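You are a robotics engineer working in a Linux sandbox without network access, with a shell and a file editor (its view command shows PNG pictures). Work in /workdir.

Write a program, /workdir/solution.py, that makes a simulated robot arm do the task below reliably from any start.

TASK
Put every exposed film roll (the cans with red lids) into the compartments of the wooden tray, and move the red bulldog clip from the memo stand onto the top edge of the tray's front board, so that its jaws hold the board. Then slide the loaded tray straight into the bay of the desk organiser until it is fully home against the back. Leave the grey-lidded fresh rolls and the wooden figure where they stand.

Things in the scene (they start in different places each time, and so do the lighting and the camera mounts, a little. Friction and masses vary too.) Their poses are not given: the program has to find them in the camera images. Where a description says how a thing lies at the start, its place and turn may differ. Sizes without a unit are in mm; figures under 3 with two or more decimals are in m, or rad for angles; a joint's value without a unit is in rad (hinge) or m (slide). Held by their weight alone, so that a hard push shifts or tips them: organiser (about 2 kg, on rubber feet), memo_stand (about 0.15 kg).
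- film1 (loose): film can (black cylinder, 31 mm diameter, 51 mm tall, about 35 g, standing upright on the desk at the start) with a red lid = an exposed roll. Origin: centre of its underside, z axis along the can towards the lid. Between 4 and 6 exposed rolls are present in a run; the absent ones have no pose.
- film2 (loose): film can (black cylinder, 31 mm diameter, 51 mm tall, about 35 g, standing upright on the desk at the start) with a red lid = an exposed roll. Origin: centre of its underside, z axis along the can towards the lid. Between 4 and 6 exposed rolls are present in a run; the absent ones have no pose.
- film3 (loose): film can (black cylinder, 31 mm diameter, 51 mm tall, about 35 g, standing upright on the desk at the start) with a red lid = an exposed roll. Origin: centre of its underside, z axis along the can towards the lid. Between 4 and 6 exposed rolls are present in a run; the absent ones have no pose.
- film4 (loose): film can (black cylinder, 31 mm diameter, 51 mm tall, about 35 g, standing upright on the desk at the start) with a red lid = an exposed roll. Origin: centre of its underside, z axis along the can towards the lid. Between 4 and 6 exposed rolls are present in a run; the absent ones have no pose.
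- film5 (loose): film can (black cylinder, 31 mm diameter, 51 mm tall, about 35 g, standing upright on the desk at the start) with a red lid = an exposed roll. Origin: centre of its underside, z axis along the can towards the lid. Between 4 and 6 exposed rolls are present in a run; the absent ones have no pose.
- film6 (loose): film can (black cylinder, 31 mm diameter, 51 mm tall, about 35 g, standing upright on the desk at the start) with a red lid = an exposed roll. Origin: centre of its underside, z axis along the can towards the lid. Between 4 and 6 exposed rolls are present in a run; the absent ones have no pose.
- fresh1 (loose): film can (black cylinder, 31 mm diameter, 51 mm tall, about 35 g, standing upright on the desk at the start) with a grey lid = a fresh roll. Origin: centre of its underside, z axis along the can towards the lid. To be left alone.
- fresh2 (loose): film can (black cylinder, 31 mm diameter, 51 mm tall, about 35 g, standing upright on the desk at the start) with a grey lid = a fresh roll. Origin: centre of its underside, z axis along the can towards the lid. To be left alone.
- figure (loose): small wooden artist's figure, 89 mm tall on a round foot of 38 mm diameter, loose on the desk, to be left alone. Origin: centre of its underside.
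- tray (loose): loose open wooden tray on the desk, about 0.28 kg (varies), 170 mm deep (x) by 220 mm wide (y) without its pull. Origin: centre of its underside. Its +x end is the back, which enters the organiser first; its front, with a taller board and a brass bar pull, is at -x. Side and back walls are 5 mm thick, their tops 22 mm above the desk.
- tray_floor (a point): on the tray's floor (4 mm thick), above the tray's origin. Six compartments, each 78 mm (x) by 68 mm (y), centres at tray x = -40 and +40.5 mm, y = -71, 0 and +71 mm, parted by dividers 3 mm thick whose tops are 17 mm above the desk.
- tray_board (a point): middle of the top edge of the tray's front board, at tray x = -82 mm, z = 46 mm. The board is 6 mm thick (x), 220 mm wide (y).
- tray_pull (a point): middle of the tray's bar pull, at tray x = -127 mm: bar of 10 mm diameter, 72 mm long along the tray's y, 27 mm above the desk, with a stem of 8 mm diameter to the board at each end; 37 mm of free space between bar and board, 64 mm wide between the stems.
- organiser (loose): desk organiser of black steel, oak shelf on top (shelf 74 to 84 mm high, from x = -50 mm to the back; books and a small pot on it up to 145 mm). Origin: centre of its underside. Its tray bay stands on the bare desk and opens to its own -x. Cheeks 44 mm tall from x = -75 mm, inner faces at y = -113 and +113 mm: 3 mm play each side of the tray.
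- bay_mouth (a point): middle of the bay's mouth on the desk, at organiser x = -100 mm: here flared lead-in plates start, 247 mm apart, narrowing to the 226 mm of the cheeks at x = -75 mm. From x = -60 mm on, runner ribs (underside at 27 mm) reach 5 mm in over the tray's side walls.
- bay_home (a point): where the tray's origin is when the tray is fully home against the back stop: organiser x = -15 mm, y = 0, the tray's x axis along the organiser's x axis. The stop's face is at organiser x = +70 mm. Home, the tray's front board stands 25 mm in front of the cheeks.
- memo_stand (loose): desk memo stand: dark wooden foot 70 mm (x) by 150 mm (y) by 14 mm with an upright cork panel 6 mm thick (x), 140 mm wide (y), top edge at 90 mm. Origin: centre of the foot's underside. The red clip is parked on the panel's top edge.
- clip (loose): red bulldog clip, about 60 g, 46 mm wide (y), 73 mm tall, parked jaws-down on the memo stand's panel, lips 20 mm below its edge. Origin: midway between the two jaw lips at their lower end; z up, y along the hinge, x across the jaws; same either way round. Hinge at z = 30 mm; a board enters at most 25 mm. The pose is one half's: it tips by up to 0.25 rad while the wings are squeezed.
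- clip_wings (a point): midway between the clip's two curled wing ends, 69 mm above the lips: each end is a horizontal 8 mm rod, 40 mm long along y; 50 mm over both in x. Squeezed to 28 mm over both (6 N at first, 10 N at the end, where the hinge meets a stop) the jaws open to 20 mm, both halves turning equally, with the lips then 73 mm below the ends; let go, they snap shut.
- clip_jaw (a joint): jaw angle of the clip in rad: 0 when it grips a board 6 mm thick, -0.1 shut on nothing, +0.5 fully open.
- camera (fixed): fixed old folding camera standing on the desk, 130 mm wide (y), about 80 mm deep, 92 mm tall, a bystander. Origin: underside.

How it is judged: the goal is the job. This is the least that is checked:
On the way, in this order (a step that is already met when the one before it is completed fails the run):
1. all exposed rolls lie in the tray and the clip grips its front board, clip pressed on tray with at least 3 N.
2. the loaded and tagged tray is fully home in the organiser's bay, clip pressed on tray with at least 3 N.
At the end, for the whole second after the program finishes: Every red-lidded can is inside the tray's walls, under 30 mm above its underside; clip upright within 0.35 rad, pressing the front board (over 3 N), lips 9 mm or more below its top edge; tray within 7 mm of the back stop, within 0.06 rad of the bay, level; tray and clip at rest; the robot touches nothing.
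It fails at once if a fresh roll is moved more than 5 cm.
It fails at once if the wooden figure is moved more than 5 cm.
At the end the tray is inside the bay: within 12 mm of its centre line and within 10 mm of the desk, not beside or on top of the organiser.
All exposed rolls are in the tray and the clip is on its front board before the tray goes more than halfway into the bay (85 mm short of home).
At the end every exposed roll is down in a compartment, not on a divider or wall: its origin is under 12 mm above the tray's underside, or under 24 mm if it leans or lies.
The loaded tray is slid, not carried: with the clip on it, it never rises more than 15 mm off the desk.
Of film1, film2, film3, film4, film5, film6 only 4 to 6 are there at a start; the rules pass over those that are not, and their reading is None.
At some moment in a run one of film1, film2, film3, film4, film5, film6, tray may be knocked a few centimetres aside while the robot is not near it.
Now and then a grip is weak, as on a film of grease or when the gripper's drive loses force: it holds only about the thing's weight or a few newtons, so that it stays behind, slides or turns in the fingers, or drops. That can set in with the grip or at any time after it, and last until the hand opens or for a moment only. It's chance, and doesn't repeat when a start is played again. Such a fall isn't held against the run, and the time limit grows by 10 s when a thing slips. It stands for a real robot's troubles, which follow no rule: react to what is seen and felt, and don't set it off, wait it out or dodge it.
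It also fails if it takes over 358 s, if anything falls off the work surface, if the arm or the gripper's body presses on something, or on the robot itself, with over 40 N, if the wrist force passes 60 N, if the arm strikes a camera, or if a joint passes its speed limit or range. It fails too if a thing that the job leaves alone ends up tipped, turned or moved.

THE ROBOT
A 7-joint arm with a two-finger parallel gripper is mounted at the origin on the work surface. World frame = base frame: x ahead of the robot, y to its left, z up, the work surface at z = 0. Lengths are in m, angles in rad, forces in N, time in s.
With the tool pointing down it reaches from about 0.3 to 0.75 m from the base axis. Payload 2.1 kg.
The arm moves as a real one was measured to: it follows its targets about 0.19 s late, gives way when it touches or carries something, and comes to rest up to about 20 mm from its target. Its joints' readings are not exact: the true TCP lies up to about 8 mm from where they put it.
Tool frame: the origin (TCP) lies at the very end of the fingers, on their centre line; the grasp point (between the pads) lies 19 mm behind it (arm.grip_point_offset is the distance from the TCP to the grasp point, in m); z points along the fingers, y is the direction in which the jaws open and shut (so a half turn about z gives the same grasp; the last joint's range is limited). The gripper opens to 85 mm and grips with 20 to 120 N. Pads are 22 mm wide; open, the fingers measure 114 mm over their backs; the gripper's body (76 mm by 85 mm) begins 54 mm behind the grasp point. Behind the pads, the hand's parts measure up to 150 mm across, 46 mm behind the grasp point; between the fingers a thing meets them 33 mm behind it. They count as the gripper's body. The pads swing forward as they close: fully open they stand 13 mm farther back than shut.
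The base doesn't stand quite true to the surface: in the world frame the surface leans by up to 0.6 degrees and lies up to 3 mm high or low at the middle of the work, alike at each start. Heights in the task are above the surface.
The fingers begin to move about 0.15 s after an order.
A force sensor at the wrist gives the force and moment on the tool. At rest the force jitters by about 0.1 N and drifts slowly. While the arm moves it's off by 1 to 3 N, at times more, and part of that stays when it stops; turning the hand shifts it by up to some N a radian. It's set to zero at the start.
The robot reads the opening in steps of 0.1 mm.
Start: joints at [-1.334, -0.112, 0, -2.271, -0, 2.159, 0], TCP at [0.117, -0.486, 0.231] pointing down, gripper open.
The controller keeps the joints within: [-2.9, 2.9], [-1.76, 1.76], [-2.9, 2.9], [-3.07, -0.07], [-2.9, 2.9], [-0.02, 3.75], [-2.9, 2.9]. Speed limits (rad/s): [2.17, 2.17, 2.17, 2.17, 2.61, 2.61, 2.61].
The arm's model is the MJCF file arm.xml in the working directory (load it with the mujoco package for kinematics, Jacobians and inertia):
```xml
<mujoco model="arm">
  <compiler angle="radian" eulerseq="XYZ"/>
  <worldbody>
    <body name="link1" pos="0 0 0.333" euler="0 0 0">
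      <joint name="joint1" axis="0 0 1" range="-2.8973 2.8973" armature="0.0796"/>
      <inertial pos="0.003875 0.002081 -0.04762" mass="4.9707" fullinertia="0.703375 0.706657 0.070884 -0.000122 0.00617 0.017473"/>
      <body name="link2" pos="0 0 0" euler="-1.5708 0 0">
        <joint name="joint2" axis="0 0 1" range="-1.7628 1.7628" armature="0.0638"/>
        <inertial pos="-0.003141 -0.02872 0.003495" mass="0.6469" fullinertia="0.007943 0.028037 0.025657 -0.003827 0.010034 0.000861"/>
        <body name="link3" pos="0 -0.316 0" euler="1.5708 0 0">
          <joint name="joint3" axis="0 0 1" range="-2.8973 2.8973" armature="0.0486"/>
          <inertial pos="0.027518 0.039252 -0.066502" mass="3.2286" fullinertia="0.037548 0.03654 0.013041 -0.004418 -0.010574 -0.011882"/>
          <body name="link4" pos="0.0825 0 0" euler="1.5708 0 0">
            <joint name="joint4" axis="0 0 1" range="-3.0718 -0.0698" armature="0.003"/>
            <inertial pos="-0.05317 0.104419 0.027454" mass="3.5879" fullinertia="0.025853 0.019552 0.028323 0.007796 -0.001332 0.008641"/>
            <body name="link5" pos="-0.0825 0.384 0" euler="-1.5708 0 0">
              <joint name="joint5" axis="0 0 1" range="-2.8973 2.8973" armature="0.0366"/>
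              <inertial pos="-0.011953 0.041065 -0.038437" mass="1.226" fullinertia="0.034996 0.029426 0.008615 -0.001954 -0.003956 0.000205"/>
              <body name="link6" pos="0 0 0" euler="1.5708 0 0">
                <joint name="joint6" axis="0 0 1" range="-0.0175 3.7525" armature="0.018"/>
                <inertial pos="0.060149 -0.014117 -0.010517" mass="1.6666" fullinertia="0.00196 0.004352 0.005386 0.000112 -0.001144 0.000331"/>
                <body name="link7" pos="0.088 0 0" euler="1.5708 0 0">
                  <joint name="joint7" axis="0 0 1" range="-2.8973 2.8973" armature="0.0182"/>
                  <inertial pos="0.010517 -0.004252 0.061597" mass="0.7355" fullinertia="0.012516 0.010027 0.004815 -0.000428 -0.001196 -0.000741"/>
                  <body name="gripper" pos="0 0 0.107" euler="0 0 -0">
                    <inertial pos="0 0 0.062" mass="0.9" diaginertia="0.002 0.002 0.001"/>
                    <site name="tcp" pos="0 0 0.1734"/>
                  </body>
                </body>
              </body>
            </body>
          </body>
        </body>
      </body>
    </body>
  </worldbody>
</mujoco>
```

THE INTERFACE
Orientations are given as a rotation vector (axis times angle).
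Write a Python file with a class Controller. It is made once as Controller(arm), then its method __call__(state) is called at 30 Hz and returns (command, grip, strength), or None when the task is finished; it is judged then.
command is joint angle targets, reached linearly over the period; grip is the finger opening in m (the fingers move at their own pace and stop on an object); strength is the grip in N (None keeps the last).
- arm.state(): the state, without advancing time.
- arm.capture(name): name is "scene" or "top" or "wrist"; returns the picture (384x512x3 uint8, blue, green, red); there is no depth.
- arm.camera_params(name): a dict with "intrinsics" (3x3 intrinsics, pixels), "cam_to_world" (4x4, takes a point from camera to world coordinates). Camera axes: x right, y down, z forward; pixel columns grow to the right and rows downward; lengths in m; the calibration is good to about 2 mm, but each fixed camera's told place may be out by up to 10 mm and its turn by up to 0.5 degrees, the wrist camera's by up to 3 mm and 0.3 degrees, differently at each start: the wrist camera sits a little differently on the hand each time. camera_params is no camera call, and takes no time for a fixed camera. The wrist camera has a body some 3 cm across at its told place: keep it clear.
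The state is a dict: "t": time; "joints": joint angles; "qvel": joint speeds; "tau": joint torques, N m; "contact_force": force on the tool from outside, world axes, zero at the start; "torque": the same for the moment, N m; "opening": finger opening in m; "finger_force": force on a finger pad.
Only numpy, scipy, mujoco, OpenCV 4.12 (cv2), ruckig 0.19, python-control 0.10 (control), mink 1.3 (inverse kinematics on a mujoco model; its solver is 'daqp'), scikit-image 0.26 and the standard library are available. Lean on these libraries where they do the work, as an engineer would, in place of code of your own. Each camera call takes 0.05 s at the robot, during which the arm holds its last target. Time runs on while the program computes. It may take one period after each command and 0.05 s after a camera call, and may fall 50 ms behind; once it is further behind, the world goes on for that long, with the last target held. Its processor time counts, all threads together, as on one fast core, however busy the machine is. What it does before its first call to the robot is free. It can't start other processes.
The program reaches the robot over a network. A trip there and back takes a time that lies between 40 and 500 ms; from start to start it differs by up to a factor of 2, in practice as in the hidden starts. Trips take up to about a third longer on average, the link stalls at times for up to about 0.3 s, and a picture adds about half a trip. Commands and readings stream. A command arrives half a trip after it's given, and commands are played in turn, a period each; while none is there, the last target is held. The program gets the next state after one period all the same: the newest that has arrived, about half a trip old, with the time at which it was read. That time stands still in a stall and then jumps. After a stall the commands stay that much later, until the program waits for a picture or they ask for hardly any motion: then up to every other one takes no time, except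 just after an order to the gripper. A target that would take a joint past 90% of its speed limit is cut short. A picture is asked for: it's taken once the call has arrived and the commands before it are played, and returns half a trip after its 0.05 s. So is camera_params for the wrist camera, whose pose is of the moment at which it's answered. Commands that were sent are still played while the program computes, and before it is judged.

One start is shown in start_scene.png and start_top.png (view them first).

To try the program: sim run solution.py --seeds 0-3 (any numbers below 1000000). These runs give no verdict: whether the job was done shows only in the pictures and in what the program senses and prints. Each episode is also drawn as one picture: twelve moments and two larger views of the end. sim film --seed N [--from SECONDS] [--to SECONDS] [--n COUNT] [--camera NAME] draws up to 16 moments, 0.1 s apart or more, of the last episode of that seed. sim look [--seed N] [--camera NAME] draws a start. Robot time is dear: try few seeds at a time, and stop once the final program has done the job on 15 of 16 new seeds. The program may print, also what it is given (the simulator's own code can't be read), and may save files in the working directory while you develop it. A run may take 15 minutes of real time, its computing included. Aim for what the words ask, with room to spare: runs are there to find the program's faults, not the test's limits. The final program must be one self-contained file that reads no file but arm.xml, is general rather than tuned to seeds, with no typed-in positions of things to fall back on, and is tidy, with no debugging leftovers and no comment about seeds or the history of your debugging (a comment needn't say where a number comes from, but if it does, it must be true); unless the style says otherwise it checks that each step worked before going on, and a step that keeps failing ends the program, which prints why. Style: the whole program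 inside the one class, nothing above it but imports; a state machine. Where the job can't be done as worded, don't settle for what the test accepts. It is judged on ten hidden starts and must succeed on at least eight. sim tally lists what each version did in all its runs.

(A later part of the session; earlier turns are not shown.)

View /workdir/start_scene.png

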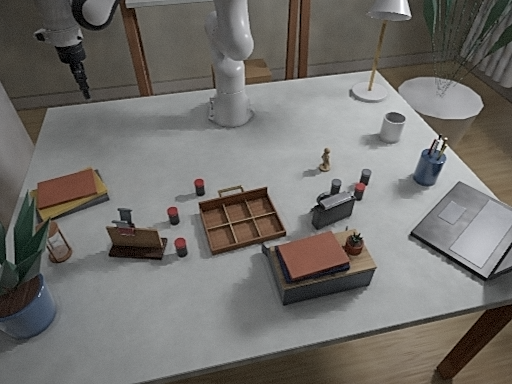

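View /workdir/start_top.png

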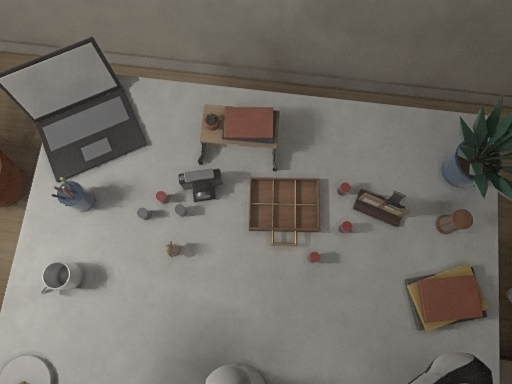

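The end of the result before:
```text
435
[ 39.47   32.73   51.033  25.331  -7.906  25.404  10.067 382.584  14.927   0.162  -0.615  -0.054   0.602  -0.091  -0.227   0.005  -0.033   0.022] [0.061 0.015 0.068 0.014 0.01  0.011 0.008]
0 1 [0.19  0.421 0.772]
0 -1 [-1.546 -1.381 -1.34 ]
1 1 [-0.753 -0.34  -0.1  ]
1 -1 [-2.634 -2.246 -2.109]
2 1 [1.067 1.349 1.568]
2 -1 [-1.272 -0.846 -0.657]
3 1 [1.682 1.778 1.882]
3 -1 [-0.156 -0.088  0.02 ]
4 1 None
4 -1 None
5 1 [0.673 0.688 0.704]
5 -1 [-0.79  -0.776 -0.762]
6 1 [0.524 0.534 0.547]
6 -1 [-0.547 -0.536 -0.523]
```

```bash
cd /workdir; cat > dev/a4.py <<'E'
exec(open('dev/a3.py').read().split('k=[i')[0])
Kq=np.array([40,30,50,25,35,25,10.]);Kx=np.array([400]*3+[15]*3);Dq=np.array([4,6,5,5,3,2,1.]);Dx=np.array([37]*3+[2]*3)
K=np.array([np.diag(Kq)+j.T@(Kx[:,None]*j) for j in J]);D=np.array([np.diag(Dq)+j.T@(Dx[:,None]*j) for j in J])
ok=(t>48.4)&(t<65)|(t>1)&(t<3.8)|(t>4.5)&(t<7.4)|(t>11.6)&(t<14.4)
for n in range(3,10):
    U=np.einsum('nij,nj->ni',K,np.roll(c,n,0)-q)-np.einsum('nij,nj->ni',D,qd)
    print(n,np.std((U-(tau-G))[ok],0))
U=np.einsum('nij,nj->ni',K,np.roll(c,5,0)-q)-np.einsum('nij,nj->ni',D,qd)
U=np.einsum('nij,nj->ni',K,c-q)
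still=np.array([i>20 and np.abs(c[i-20]-c[i]).max()<1e-4 for i in range(len(t))])
last=np.zeros(7)
for i in range(1,len(t)):
    mv=np.abs(qd[i])>.006; last[mv]=np.sign(qd[i][mv])
    if still[i] and not still[i-1]: print(round(t[i],1),U[i+1],last); last[:]=0
E
python dev/a4.py
```

```text
3 [2.284 0.445 1.457 1.35  0.6   0.738 0.537]
4 [1.762 0.378 1.089 1.09  0.491 0.647 0.412]
5 [1.241 0.336 0.724 0.84  0.385 0.56  0.287]
6 [0.723 0.327 0.363 0.613 0.284 0.479 0.162]
7 [0.226 0.353 0.09  0.445 0.198 0.407 0.039]
8 [0.352 0.408 0.387 0.41  0.154 0.35  0.093]
9 [7.58  0.482 5.495 1.161 1.398 0.466 0.763]
3.4 [ 0.606 -1.867 -0.451  1.447  0.299 -1.065  0.438] [ 1. -1. -1.  1.  0. -1.  1.]
6.9 [ 0.475 -1.285 -0.388  2.542 -0.225  1.227 -0.562] [ 1.  1.  0.  1.  0.  1. -1.]
10.5 [ 0.584 -2.342 -0.445  0.065  0.313  0.532  0.482] [ 1. -1. -1. -1.  0.  0.  1.]
14.0 [ 0.439 -1.154 -0.55   1.696  0.198 -0.864  0.509] [ 0.  1.  0.  1.  0. -1.  0.]
17.6 [ 0.5   -2.633 -0.46  -0.019  0.241  0.51   0.464] [ 1. -1. -1. -1.  0.  1.  1.]
21.1 [ 0.503 -2.735 -0.167  0.135 -0.204  0.571 -0.563] [ 1.  0.  0.  0.  0.  0. -1.]
24.7 [-1.488 -2.554  1.009  0.501 -0.421  0.938 -0.522] [-1. -1.  1. -1.  0.  1. -1.]
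30.2 [-1.192 -2.406  0.316  0.224  0.126  0.644  0.558] [-1.  0.  1.  0.  0.  0.  1.]
33.8 [-1.374 -1.058  1.022  1.575 -0.326 -0.828 -0.522] [-1.  1.  1.  1.  0. -1. -1.]
38.6 [ 0.498 -2.291 -0.039  0.207 -0.191  0.679 -0.561] [ 1. -1.  1. -1.  0.  1. -1.]
51.4 [ 0.482 -1.069 -0.049  2.424 -0.206  1.169 -0.557] [0. 1. 0. 1. 0. 1. 0.]
54.6 [ 0.495 -2.145 -0.048 -0.21  -0.199 -0.219 -0.557] [ 0. -1.  0. -1.  0.  0.  0.]
57.8 [ 0.548 -2.051 -0.271  0.298  0.348  0.022  0.516] [1. 0. 0. 0. 0. 0. 1.]
61.0 [-1.419 -2.148 -0.12  -0.203 -0.543 -0.216 -0.56 ] [-1.  0. -1.  0.  0.  0. -1.]
64.2 [-1.398 -0.655 -0.1    0.257 -0.5    0.863 -0.56 ] [ 0.  1.  0. -1.  0.  1.  0.]
67.4 [-1.426 -2.302 -0.106  1.397 -0.532 -1.027 -0.556] [ 0. -1.  0.  1.  0. -1.  0.]
```

```bash
cd /workdir; sed -i 's/^K=np.array/J[:,:3]+=np.cross(J[:,3:].transpose(0,2,1),[0,0,.1734]).transpose(0,2,1)\nK=np.array/' dev/a4.py; sed -i 's/range(3,10)/range(6,9)/' dev/a4.py; python dev/a4.py
```

```text
6 [0.693 0.243 0.389 0.309 0.041 0.054 0.162]
7 [0.194 0.108 0.089 0.115 0.012 0.025 0.04 ]
8 [0.373 0.092 0.404 0.139 0.03  0.035 0.093]
3.4 [ 0.516 -2.038 -0.513  1.814  0.182 -0.765  0.438] [ 1. -1. -1.  1.  0. -1.  1.]
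6.9 [ 0.428 -0.904 -0.441  1.845 -0.175  0.656 -0.563] [ 1.  1.  0.  1.  0.  1. -1.]
10.5 [ 0.533 -2.748 -0.467 -0.098  0.2    0.599  0.486] [ 1. -1. -1. -1.  0.  0.  1.]
14.0 [ 0.482 -1.058 -0.518  1.881  0.136 -0.756  0.508] [ 0.  1.  0.  1.  0. -1.  0.]
17.6 [ 0.511 -3.084 -0.444 -0.093  0.162  0.644  0.466] [ 1. -1. -1. -1.  0.  1.  1.]
21.1 [ 0.48  -3.166 -0.193  0.024 -0.176  0.675 -0.564] [ 1.  0.  0.  0.  0.  0. -1.]
24.7 [-1.394 -2.757  1.065  0.036 -0.251  0.843 -0.529] [-1. -1.  1. -1.  0.  1. -1.]
30.2 [-1.101 -2.669  0.396 -0.082  0.18   0.656  0.556] [-1.  0.  1.  0.  0.  0.  1.]
33.8 [-1.375 -0.987  1.023  1.804 -0.196 -0.748 -0.52 ] [-1.  1.  1.  1.  0. -1. -1.]
38.6 [ 0.427 -2.534 -0.112 -0.167 -0.187  0.649 -0.561] [ 1. -1.  1. -1.  0.  1. -1.]
51.4 [ 0.425 -0.639 -0.109  1.715 -0.196  0.616 -0.558] [0. 1. 0. 1. 0. 1. 0.]
54.6 [ 0.434 -2.55  -0.113 -0.147 -0.192  0.036 -0.556] [ 0. -1.  0. -1.  0.  0.  0.]
57.8 [ 0.506 -2.319 -0.259  0.221  0.22   0.138  0.519] [1. 0. 0. 0. 0. 0. 1.]
61.0 [-1.371 -2.556 -0.197 -0.143 -0.248  0.038 -0.567] [-1.  0. -1.  0.  0.  0. -1.]
64.2 [-1.355 -0.578 -0.166 -0.194 -0.236  0.66  -0.566] [ 0.  1.  0. -1.  0.  1.  0.]
67.4 [-1.358 -2.527 -0.17   1.712 -0.239 -0.766 -0.555] [ 0. -1.  0.  1.  0. -1.  0.]
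```

```bash
cd /workdir; mkdir -p dev/top; for s in $(seq 14 53); do f=$(sim look --seed $s --camera top | awk '{print $2}'); mv $f dev/top/$s.png; done; for i in $(seq 4 15); do cp pics/look_$i.png dev/top/$((i-2)).png; done; cp pics/look_1.png dev/top/1.png; python -c "
import cv2,numpy as np
ims=[cv2.putText(cv2.imread(f'dev/top/{i}.png')[80:300,70:450].copy(),str(i),(5,20),0,.6,(0,255,255),1) for i in range(14,54)]
for k in (0,1):cv2.imwrite(f'/tmp/m{k}.png',np.vstack([np.hstack(ims[i:i+4]) for i in range(20*k,20*k+20,4)]))
"
```

View /tmp/m0.png

View /tmp/m1.png

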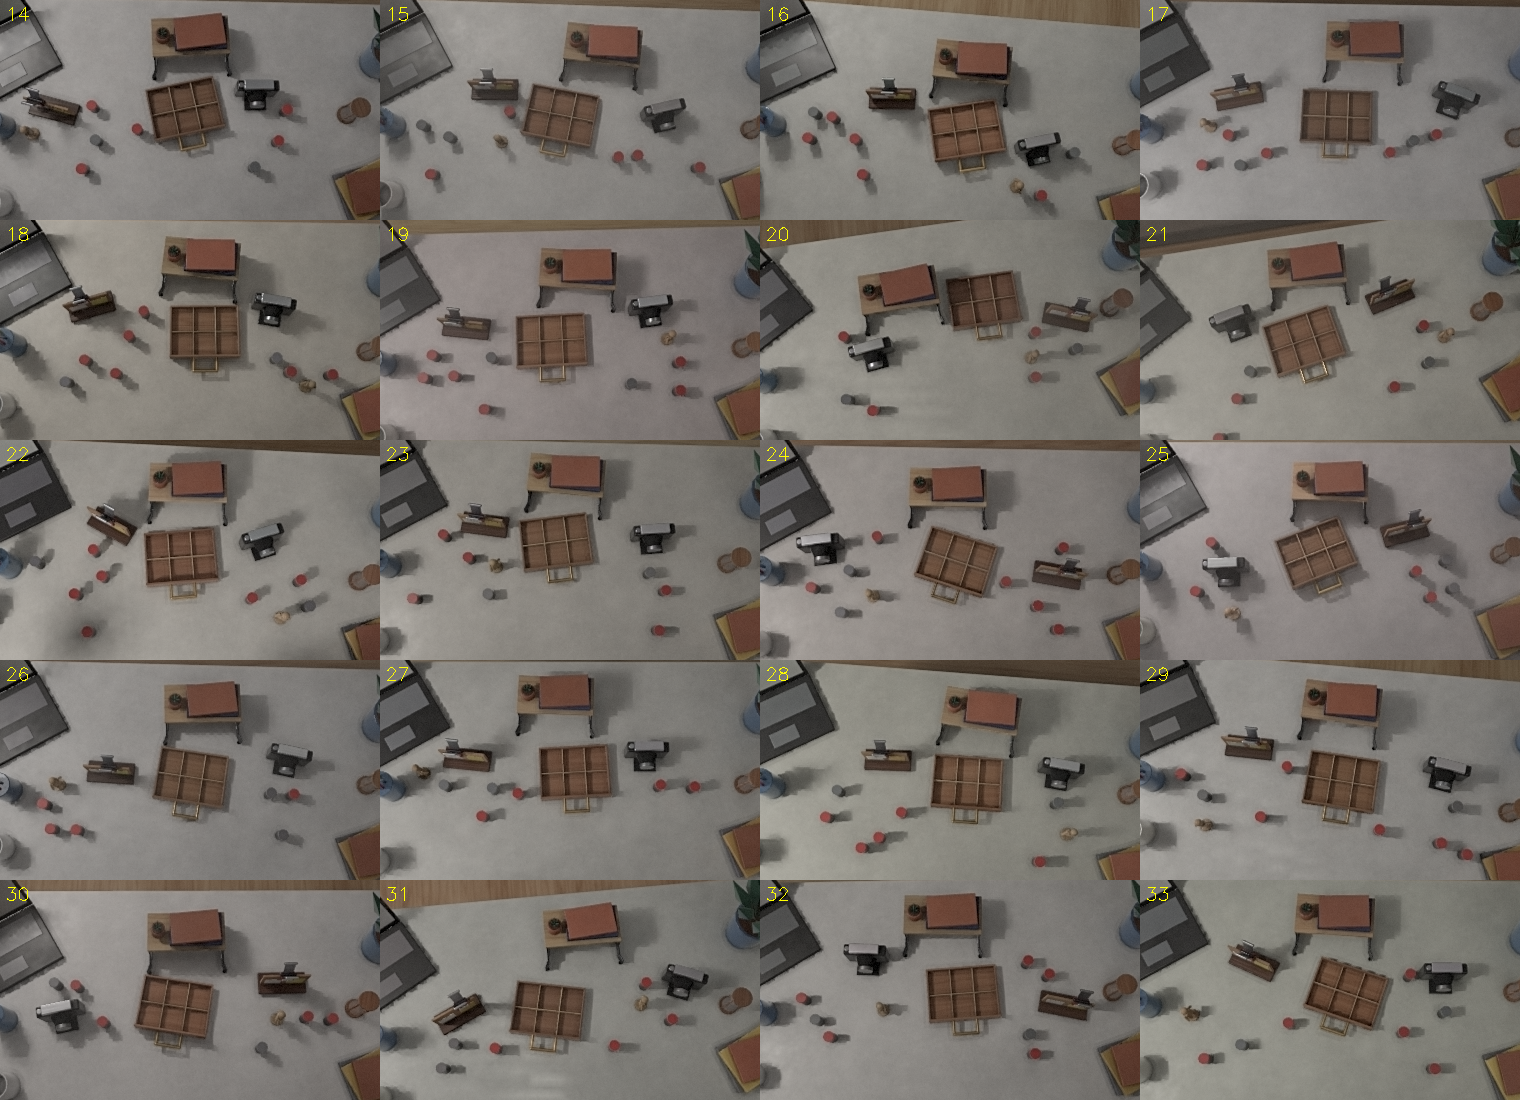

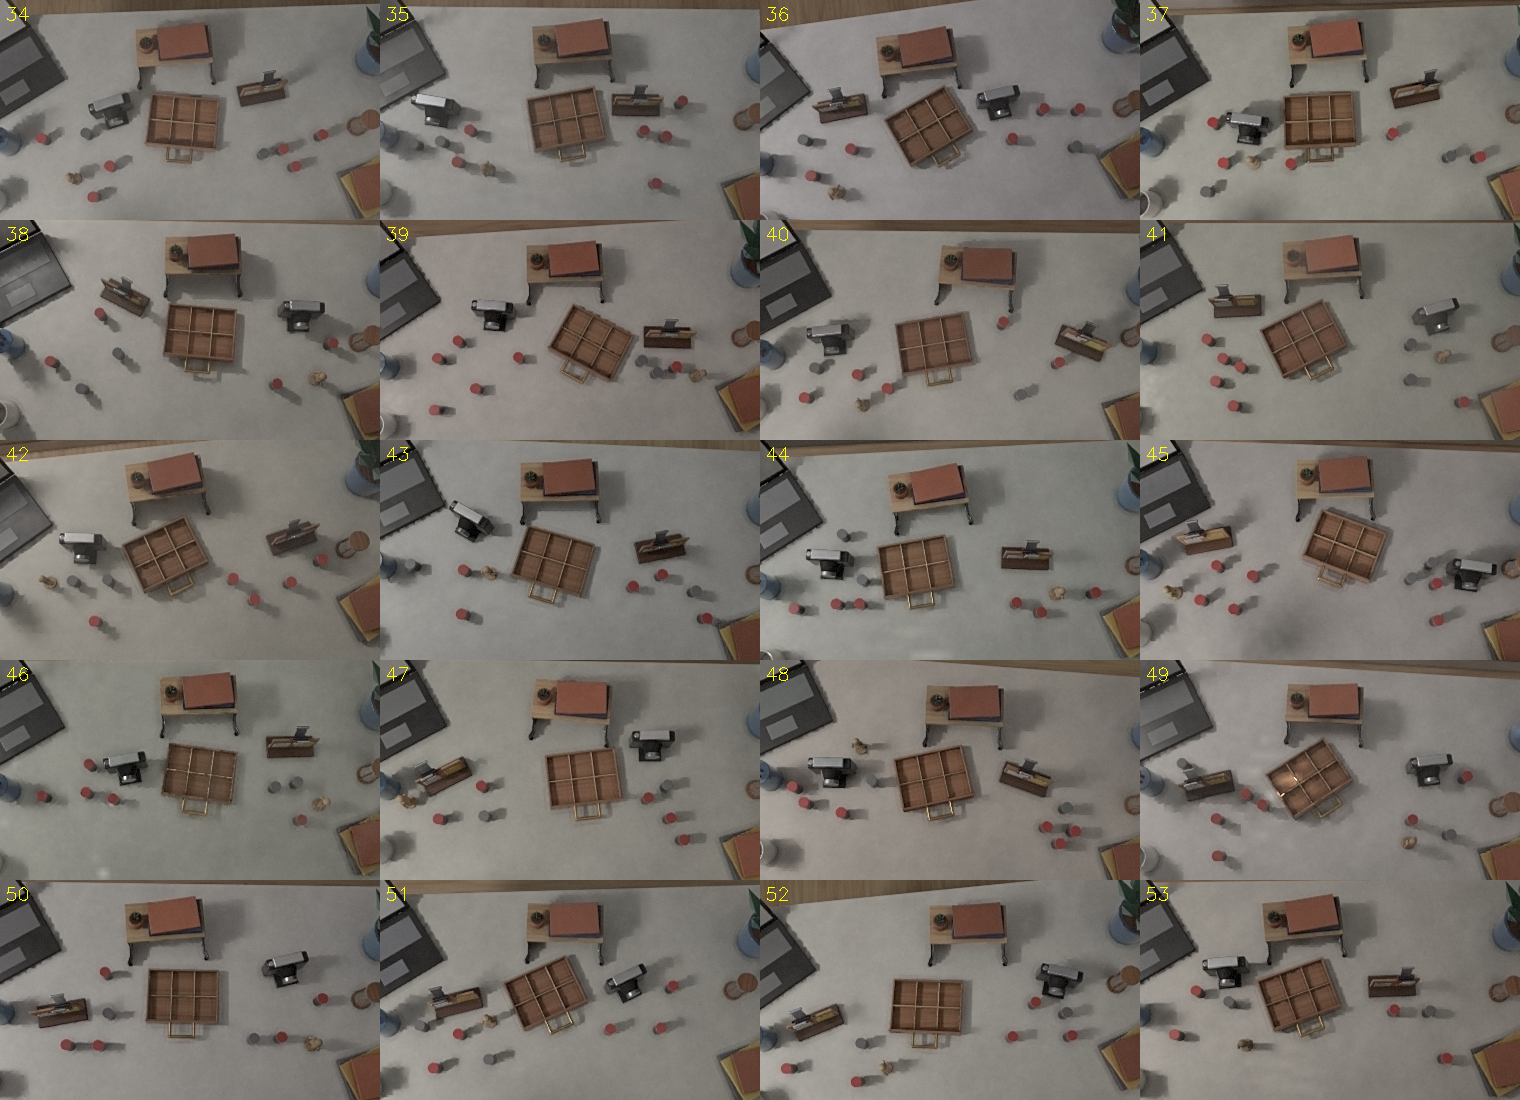

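```bash
cd /workdir; cat > dev/c1.py <<'E'
import pickle,numpy as np,cv2
log,pics=pickle.load(open('dev/d/probe1.pkl','rb'))
def feats(im):
    f=cv2.GaussianBlur(im,(0,0),.7).astype(np.float32)+4
    s=f[::4,::4].reshape(-1,3); v=s.mean(1); sat=np.ptp(s,axis=1)/v
    k=(sat<.2)&(v>np.percentile(v,55)); w=np.median(s[k],0)
    f=f/w; b,g,r=cv2.split(f); v=(b+g+r)/3
    return v,(r-b)/(r+b),(r-g)/(r+g)-(g-b)/(g+b)
rows=[]
for im in [cv2.imread(f'dev/top/{i}.png') for i in (49,42)]+[pics[i]['im'] for i in (6,7,11)]:
    v,w,r=feats(im)
    rows.append(np.hstack([cv2.applyColorMap(np.uint8(np.clip(a,0,1)*255),cv2.COLORMAP_TURBO) for a in (v/1.2,w*2,r*2)]))
cv2.imwrite('/tmp/m.png',np.vstack(rows))
cv2.imwrite('/tmp/m2.png',np.vstack([cv2.resize(pics[6]['im'][170:384,100:420],None,fx=4,fy=4,interpolation=cv2.INTER_CUBIC),cv2.resize(cv2.convertScaleAbs(pics[16]['im'][210:330,140:460],alpha=1.5),None,fx=4,fy=4,interpolation=cv2.INTER_CUBIC)]))
E
python dev/c1.py
```

View /tmp/m.png

View /tmp/m2.png

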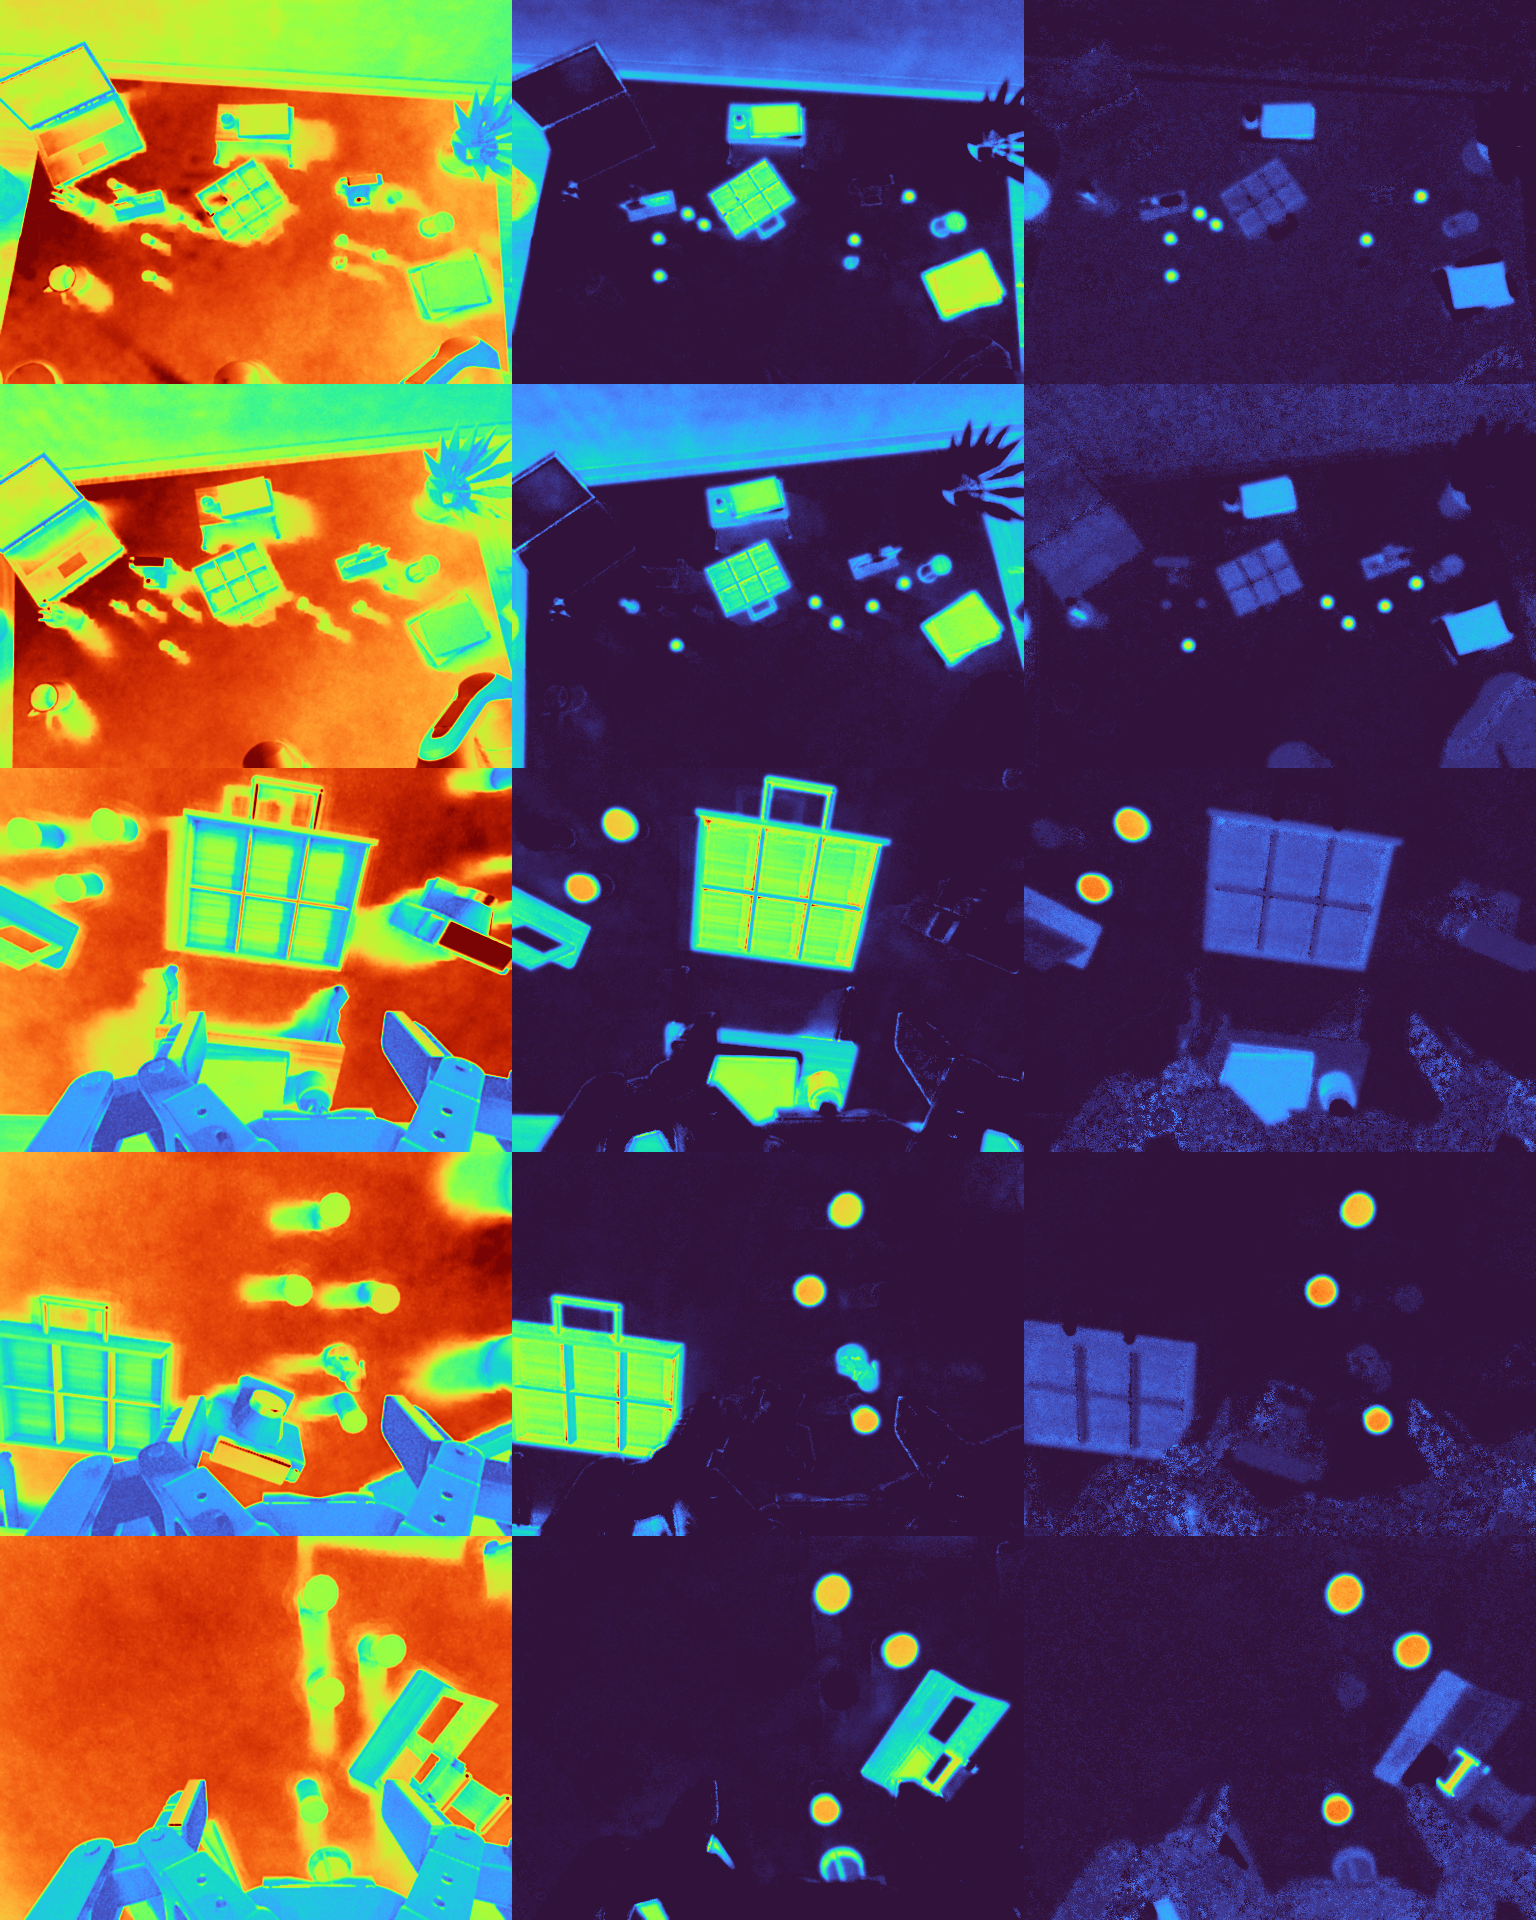

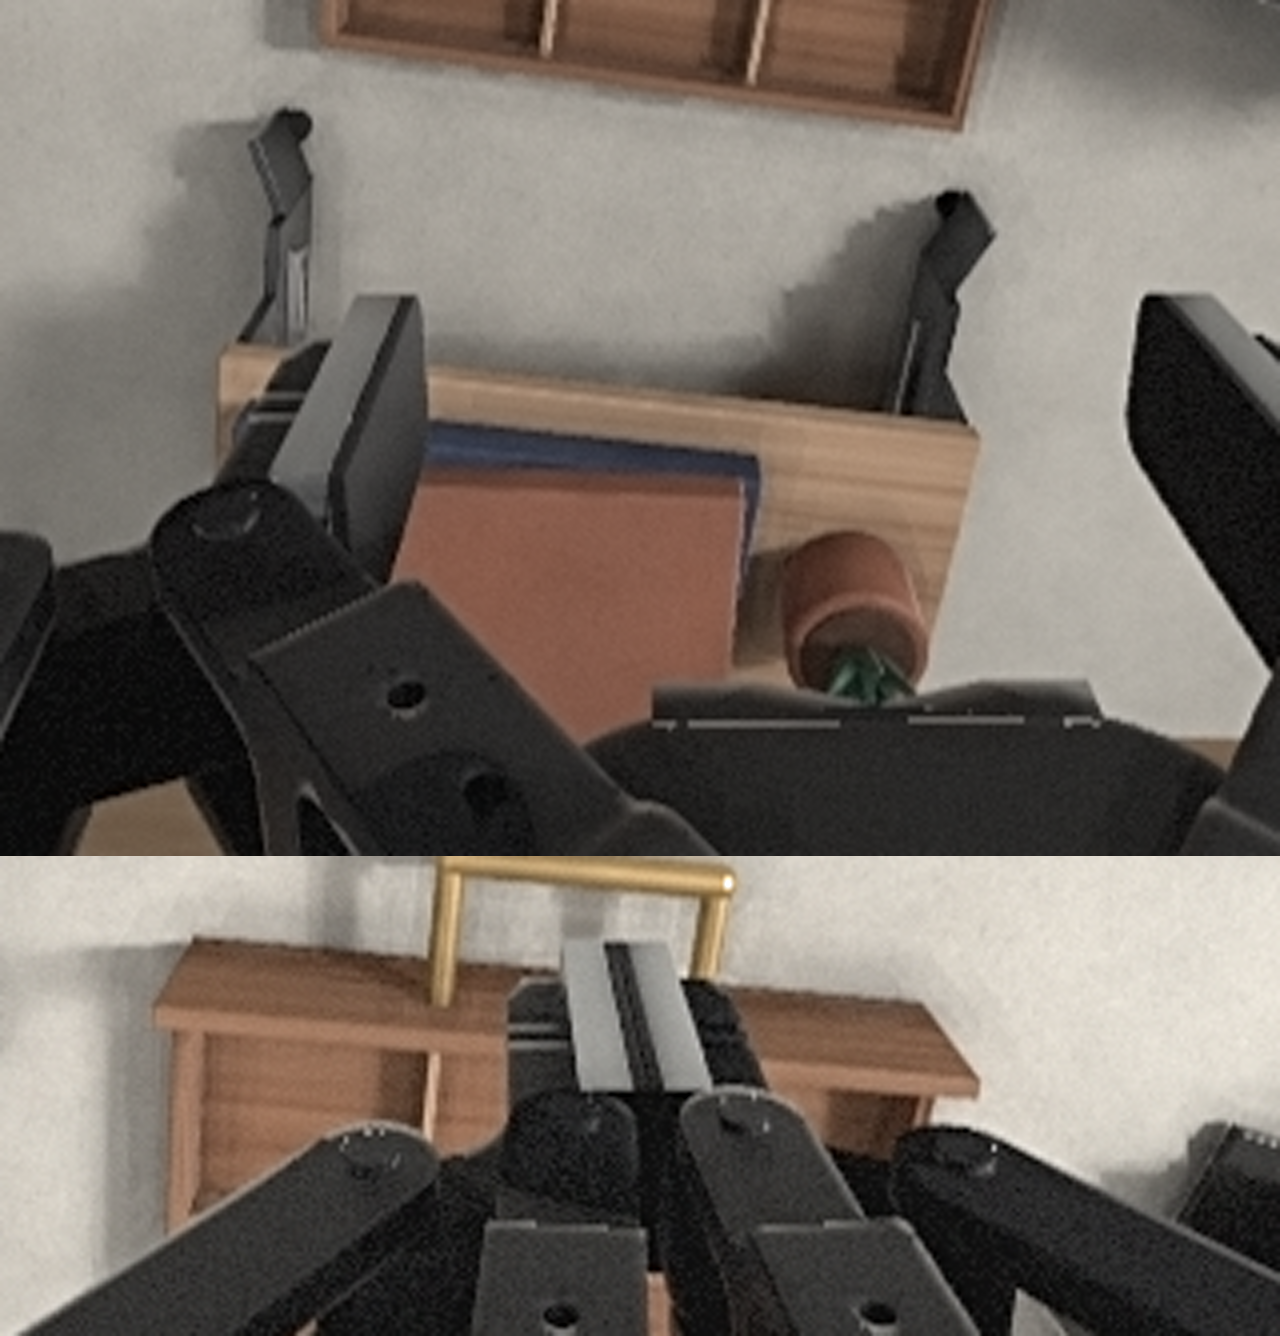

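```bash
cd /workdir; cat > dev/servo.py <<'E'
import collections
import numpy as np, mujoco, mink, ruckig
from scipy.spatial.transform import Rotation
class Base:
    DT=1/30
    K_JOINT=np.array([40,30,50,25,35,25,10.]); K_FLANGE=np.array([400,400,400,15,15,15.])
    D_JOINT=np.array([4,6,5,5,3,2,1.]); D_FLANGE=np.array([37,37,37,2,2,2.])
    FRICTION=np.array([.92,1.0,.76,.96,.5,.7,.53]); BIAS=np.array([-.45,-1.7,.28,.84,0,-.05,0])
    FF=.85;KI=1.5;E0=.001;DFF=.7
    def __init__(self,arm):
        self.arm=arm
        self.model=mujoco.MjModel.from_xml_path('arm.xml'); self.data=mujoco.MjData(self.model)
        self.config=mink.Configuration(self.model)
        self.tool_task=mink.FrameTask('tcp','site',1.0,0.5); self.posture_task=mink.PostureTask(self.model,[0,0,.05,0,0,0,0]); self.posture_task.set_target(np.zeros(7))
        self.state=arm.state(); self.q_ref=np.array(self.state['joints']); self.ref=self.pose()
        self.trail=collections.deque([self.q_ref]*14,14); self.trim=np.zeros(7); self.push=np.zeros(7); self.free=True; self.frozen=False
        self.grip=.085; self.strength=40; self.g=self.run(); self.log=[]
    def fk(self,q):
        self.data.qpos[:]=q; mujoco.mj_kinematics(self.model,self.data); T=np.eye(4); T[:3,:3]=self.data.site_xmat[0].reshape(3,3); T[:3,3]=self.data.site_xpos[0]; return T
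    def pose(self):
        q=self.state['joints'];T=self.fk(q); g=q[0]+q[2]-q[6]; y=np.arctan2(T[1,0],T[0,0]); return np.r_[T[:3,3],g+(y-g+np.pi)%(2*np.pi)-np.pi]
    def ik(self,x):
        R=mink.SO3.from_z_radians(x[3])@mink.SO3.from_x_radians(np.pi)
        self.tool_task.set_target(mink.SE3.from_rotation_and_translation(R,x[:3])); self.config.update(self.q_ref)
        for _ in range(2): self.config.integrate_inplace(mink.solve_ik(self.config,[self.tool_task,self.posture_task],1.,'daqp',1e-8),1.)
        return self.config.q.copy()
    def servo(self):
        if self.frozen: return self.command
        q=self.ik(self.ref); v=(q-self.q_ref)/self.DT; self.q_ref=q; self.trail.append(q)
        self.fk(q); mujoco.mj_comPos(self.model,self.data); J=np.zeros((6,7)); mujoco.mj_jacBody(self.model,self.data,J[:3],J[3:],self.model.body('gripper').id)
        K=np.diag(self.K_JOINT)+J.T*self.K_FLANGE@J; D=np.diag(self.D_JOINT)+J.T*self.D_FLANGE@J
        tr=np.array(self.trail)[:-4]; es=tr-self.state['joints']; e=es[np.argmin(np.einsum('ij,jk,ik->i',es,K,es))]
        # joints whose reference moves are pushed along it, the others towards it
        ahead=q-tr[0]
        want=np.clip((v*.6+e/(1+(v/.01)**2))/self.E0,-1,1)
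        self.push+=.5*(want-self.push)
        if self.free and np.abs(ahead).max()<.12:
            self.trim=np.clip(self.trim+self.KI*self.DT*np.clip(K@e,-.4,.4),-.8*self.FRICTION,.8*self.FRICTION)
        self.command=q+np.linalg.solve(K,self.BIAS+self.trim+self.FF*self.FRICTION*self.push+self.DFF*D@v)
        return self.command
    def move(self,goal,speed=.3,turn=1.2):
        inp=ruckig.InputParameter(4); inp.current_position=list(self.ref); inp.target_position=list(goal)
        lim=np.array([speed]*3+[turn]); inp.max_velocity=list(lim); inp.max_acceleration=[.6]*3+[2.5]; inp.max_jerk=[3.]*3+[12.]; inp.synchronization=ruckig.Synchronization.Phase
        tr=ruckig.Trajectory(4); ruckig.Ruckig(4).calculate(inp,tr)
        for t in np.arange(self.DT,tr.duration+self.DT,self.DT):
            self.ref=np.array(tr.at_time(min(t,tr.duration))[0]); yield
    def wait(self,T):
        for _ in range(round(T*30)): yield
    def __call__(self,st):
        self.state=st
        try: next(self.g)
        except StopIteration: return None
        c=self.servo(); self.log.append(dict(st,cmd=c,x=self.ref.copy(),p=self.pose(),qr=self.q_ref,trim=self.trim,R=self.fk(st['joints'])[:3,:3]))
        return c,self.grip,self.strength
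E
cat > dev/lsim.py <<'E'
import sys;sys.path.insert(0,'dev')
from servo import *
import matplotlib; matplotlib.use('Agg'); import matplotlib.pyplot as plt
class A:
    def __init__(s,fs,db,delay):
        s.m=mujoco.MjModel.from_xml_path('arm.xml');s.m.opt.timestep=1/600;s.m.dof_frictionloss[:]=Base.FRICTION*fs;s.m.dof_armature[:]+=.1;s.m.dof_solref[:]=[.004,1];s.m.dof_solimp[:,:2]=.999;s.m.opt.noslip_iterations=3;s.d=mujoco.MjData(s.m);s.d.qpos[:]=[0,-.112,0,-2.271,0,2.159,0];s.b=Base.BIAS+db
        s.Q=[s.d.qpos.copy()]*delay;s.last=s.d.qpos.copy()
    def state(s): return dict(t=s.d.time,joints=s.d.qpos+np.random.randn(7)*2e-5,qvel=s.d.qvel.copy())
    def step(s,c):
        s.Q.append(c);c=s.Q.pop(0);B=Base
        for i in range(20):
            mujoco.mj_step1(s.m,s.d);J=np.zeros((6,7));mujoco.mj_jacBody(s.m,s.d,J[:3],J[3:],8)
            K=np.diag(B.K_JOINT)+J.T*B.K_FLANGE@J; D=np.diag(B.D_JOINT)+J.T*B.D_FLANGE@J
            s.d.qfrc_applied[:]=s.d.qfrc_bias+K@(s.last+(c-s.last)*(i+1)/20-s.d.qpos)-D@s.d.qvel-s.b;mujoco.mj_step2(s.m,s.d)
        s.last=c
class C(Base):
    def run(s):
        s.marks=[]
        for g,v in [((.45,.3,.2,1.),.3),((.45,.3,.03,1.),.12),((.45,.3,.2,1.),.2),((.55,-.05,.2,-1),.3),((.554,-.046,.2,-1),.1),((.554,-.046,.1,-1),.04),((.554,-.046,.2,-1),.04),((.35,-.4,.2,-1),.3),((.35,-.4,.03,-1),.12)]:
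            i=len(s.log);yield from s.move(g,v); yield from s.wait(1.2); s.marks.append((i,len(s.log)))
def test(fs,db,delay,**kw):
    a=A(fs,db,delay);c=C(a);c.__dict__.update(kw)
    while (r:=c(a.state())): a.step(r[0])
    x=np.array([l['x'] for l in c.log]);p=np.array([l['p'] for l in c.log])
    print(kw,fs,delay,'end',[round(1e3*float(np.linalg.norm((x-p)[j-10,:3])),1) for i,j in c.marks],'lat',[round(1e3*float(np.linalg.norm((x-p)[i:j,:2],axis=1).max()),1) for i,j in [c.marks[k] for k in (1,2,5,6,8)]])
    return x,p
if __name__=='__main__':
  db=np.array([.15,-.3,.1,.2,.1,.05,.03])
  for kw in [{},dict(KI=.7),dict(FF=.7),dict(E0=.002),dict(E0=.002,FF=1.)]:
    for fs,d,dl in [(1,0*db,5),(.8,db,8),(1.2,-db,6)]: x,p=test(fs,d,dl,**kw)
E
python dev/lsim.py
```

```text
{} 1 5 end [2.0, 1.7, 1.5, 2.0, 1.0, 0.8, 0.4, 2.5, 1.8] lat [2.0, 2.8, 0.5, 0.7, 1.9]
{} 0.8 8 end [2.7, 1.7, 2.3, 2.1, 0.3, 0.3, 1.3, 1.1, 1.5] lat [2.4, 1.7, 1.0, 0.9, 2.3]
{} 1.2 6 end [0.6, 2.1, 3.2, 2.4, 1.8, 0.9, 1.0, 1.3, 2.0] lat [1.9, 3.2, 1.3, 1.9, 1.7]
{'KI': 0.7} 1 5 end [1.5, 1.4, 1.5, 1.3, 0.6, 0.6, 0.5, 0.6, 1.4] lat [1.9, 2.3, 0.6, 0.7, 1.9]
{'KI': 0.7} 0.8 8 end [2.0, 1.1, 1.5, 1.6, 0.3, 0.9, 0.3, 0.9, 1.3] lat [1.8, 1.7, 0.6, 0.7, 1.8]
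{'KI': 0.7} 1.2 6 end [1.1, 1.4, 1.5, 2.8, 1.1, 0.8, 0.8, 2.3, 1.4] lat [1.3, 1.7, 1.3, 2.2, 2.7]
{'FF': 0.7} 1 5 end [0.6, 2.4, 2.5, 1.7, 1.4, 0.4, 0.4, 2.6, 2.2] lat [1.6, 2.9, 1.0, 1.6, 2.4]
{'FF': 0.7} 0.8 8 end [2.5, 2.0, 1.4, 1.8, 0.8, 0.9, 0.4, 2.2, 1.9] lat [2.0, 2.7, 0.5, 0.6, 1.9]
{'FF': 0.7} 1.2 6 end [1.7, 3.6, 3.4, 2.8, 2.4, 0.9, 2.3, 2.9, 3.5] lat [3.0, 3.4, 2.5, 2.6, 2.8]
{'E0': 0.002} 1 5 end [2.1, 1.7, 1.6, 0.9, 1.4, 0.3, 0.4, 1.0, 1.7] lat [2.4, 2.8, 0.7, 1.0, 1.8]
{'E0': 0.002} 0.8 8 end [2.6, 1.7, 2.2, 2.5, 0.8, 1.1, 1.2, 0.8, 1.5] lat [2.5, 1.7, 0.7, 0.8, 2.4]
{'E0': 0.002} 1.2 6 end [0.5, 2.2, 3.3, 2.3, 1.8, 1.0, 1.1, 1.4, 2.0] lat [2.0, 3.3, 1.4, 1.9, 1.8]
{'E0': 0.002, 'FF': 1.0} 1 5 end [1.7, 1.2, 1.9, 1.6, 0.2, 1.0, 0.8, 0.8, 1.2] lat [1.5, 1.3, 0.3, 0.5, 1.4]
{'E0': 0.002, 'FF': 1.0} 0.8 8 end [2.8, 3.0, 3.2, 3.1, 1.7, 2.2, 2.2, 3.2, 2.8] lat [2.5, 1.9, 1.7, 1.2, 2.1]
{'E0': 0.002, 'FF': 1.0} 1.2 6 end [1.0, 3.5, 2.2, 0.7, 2.5, 0.6, 0.6, 1.2, 2.4] lat [2.6, 3.4, 1.8, 1.4, 1.8]
```

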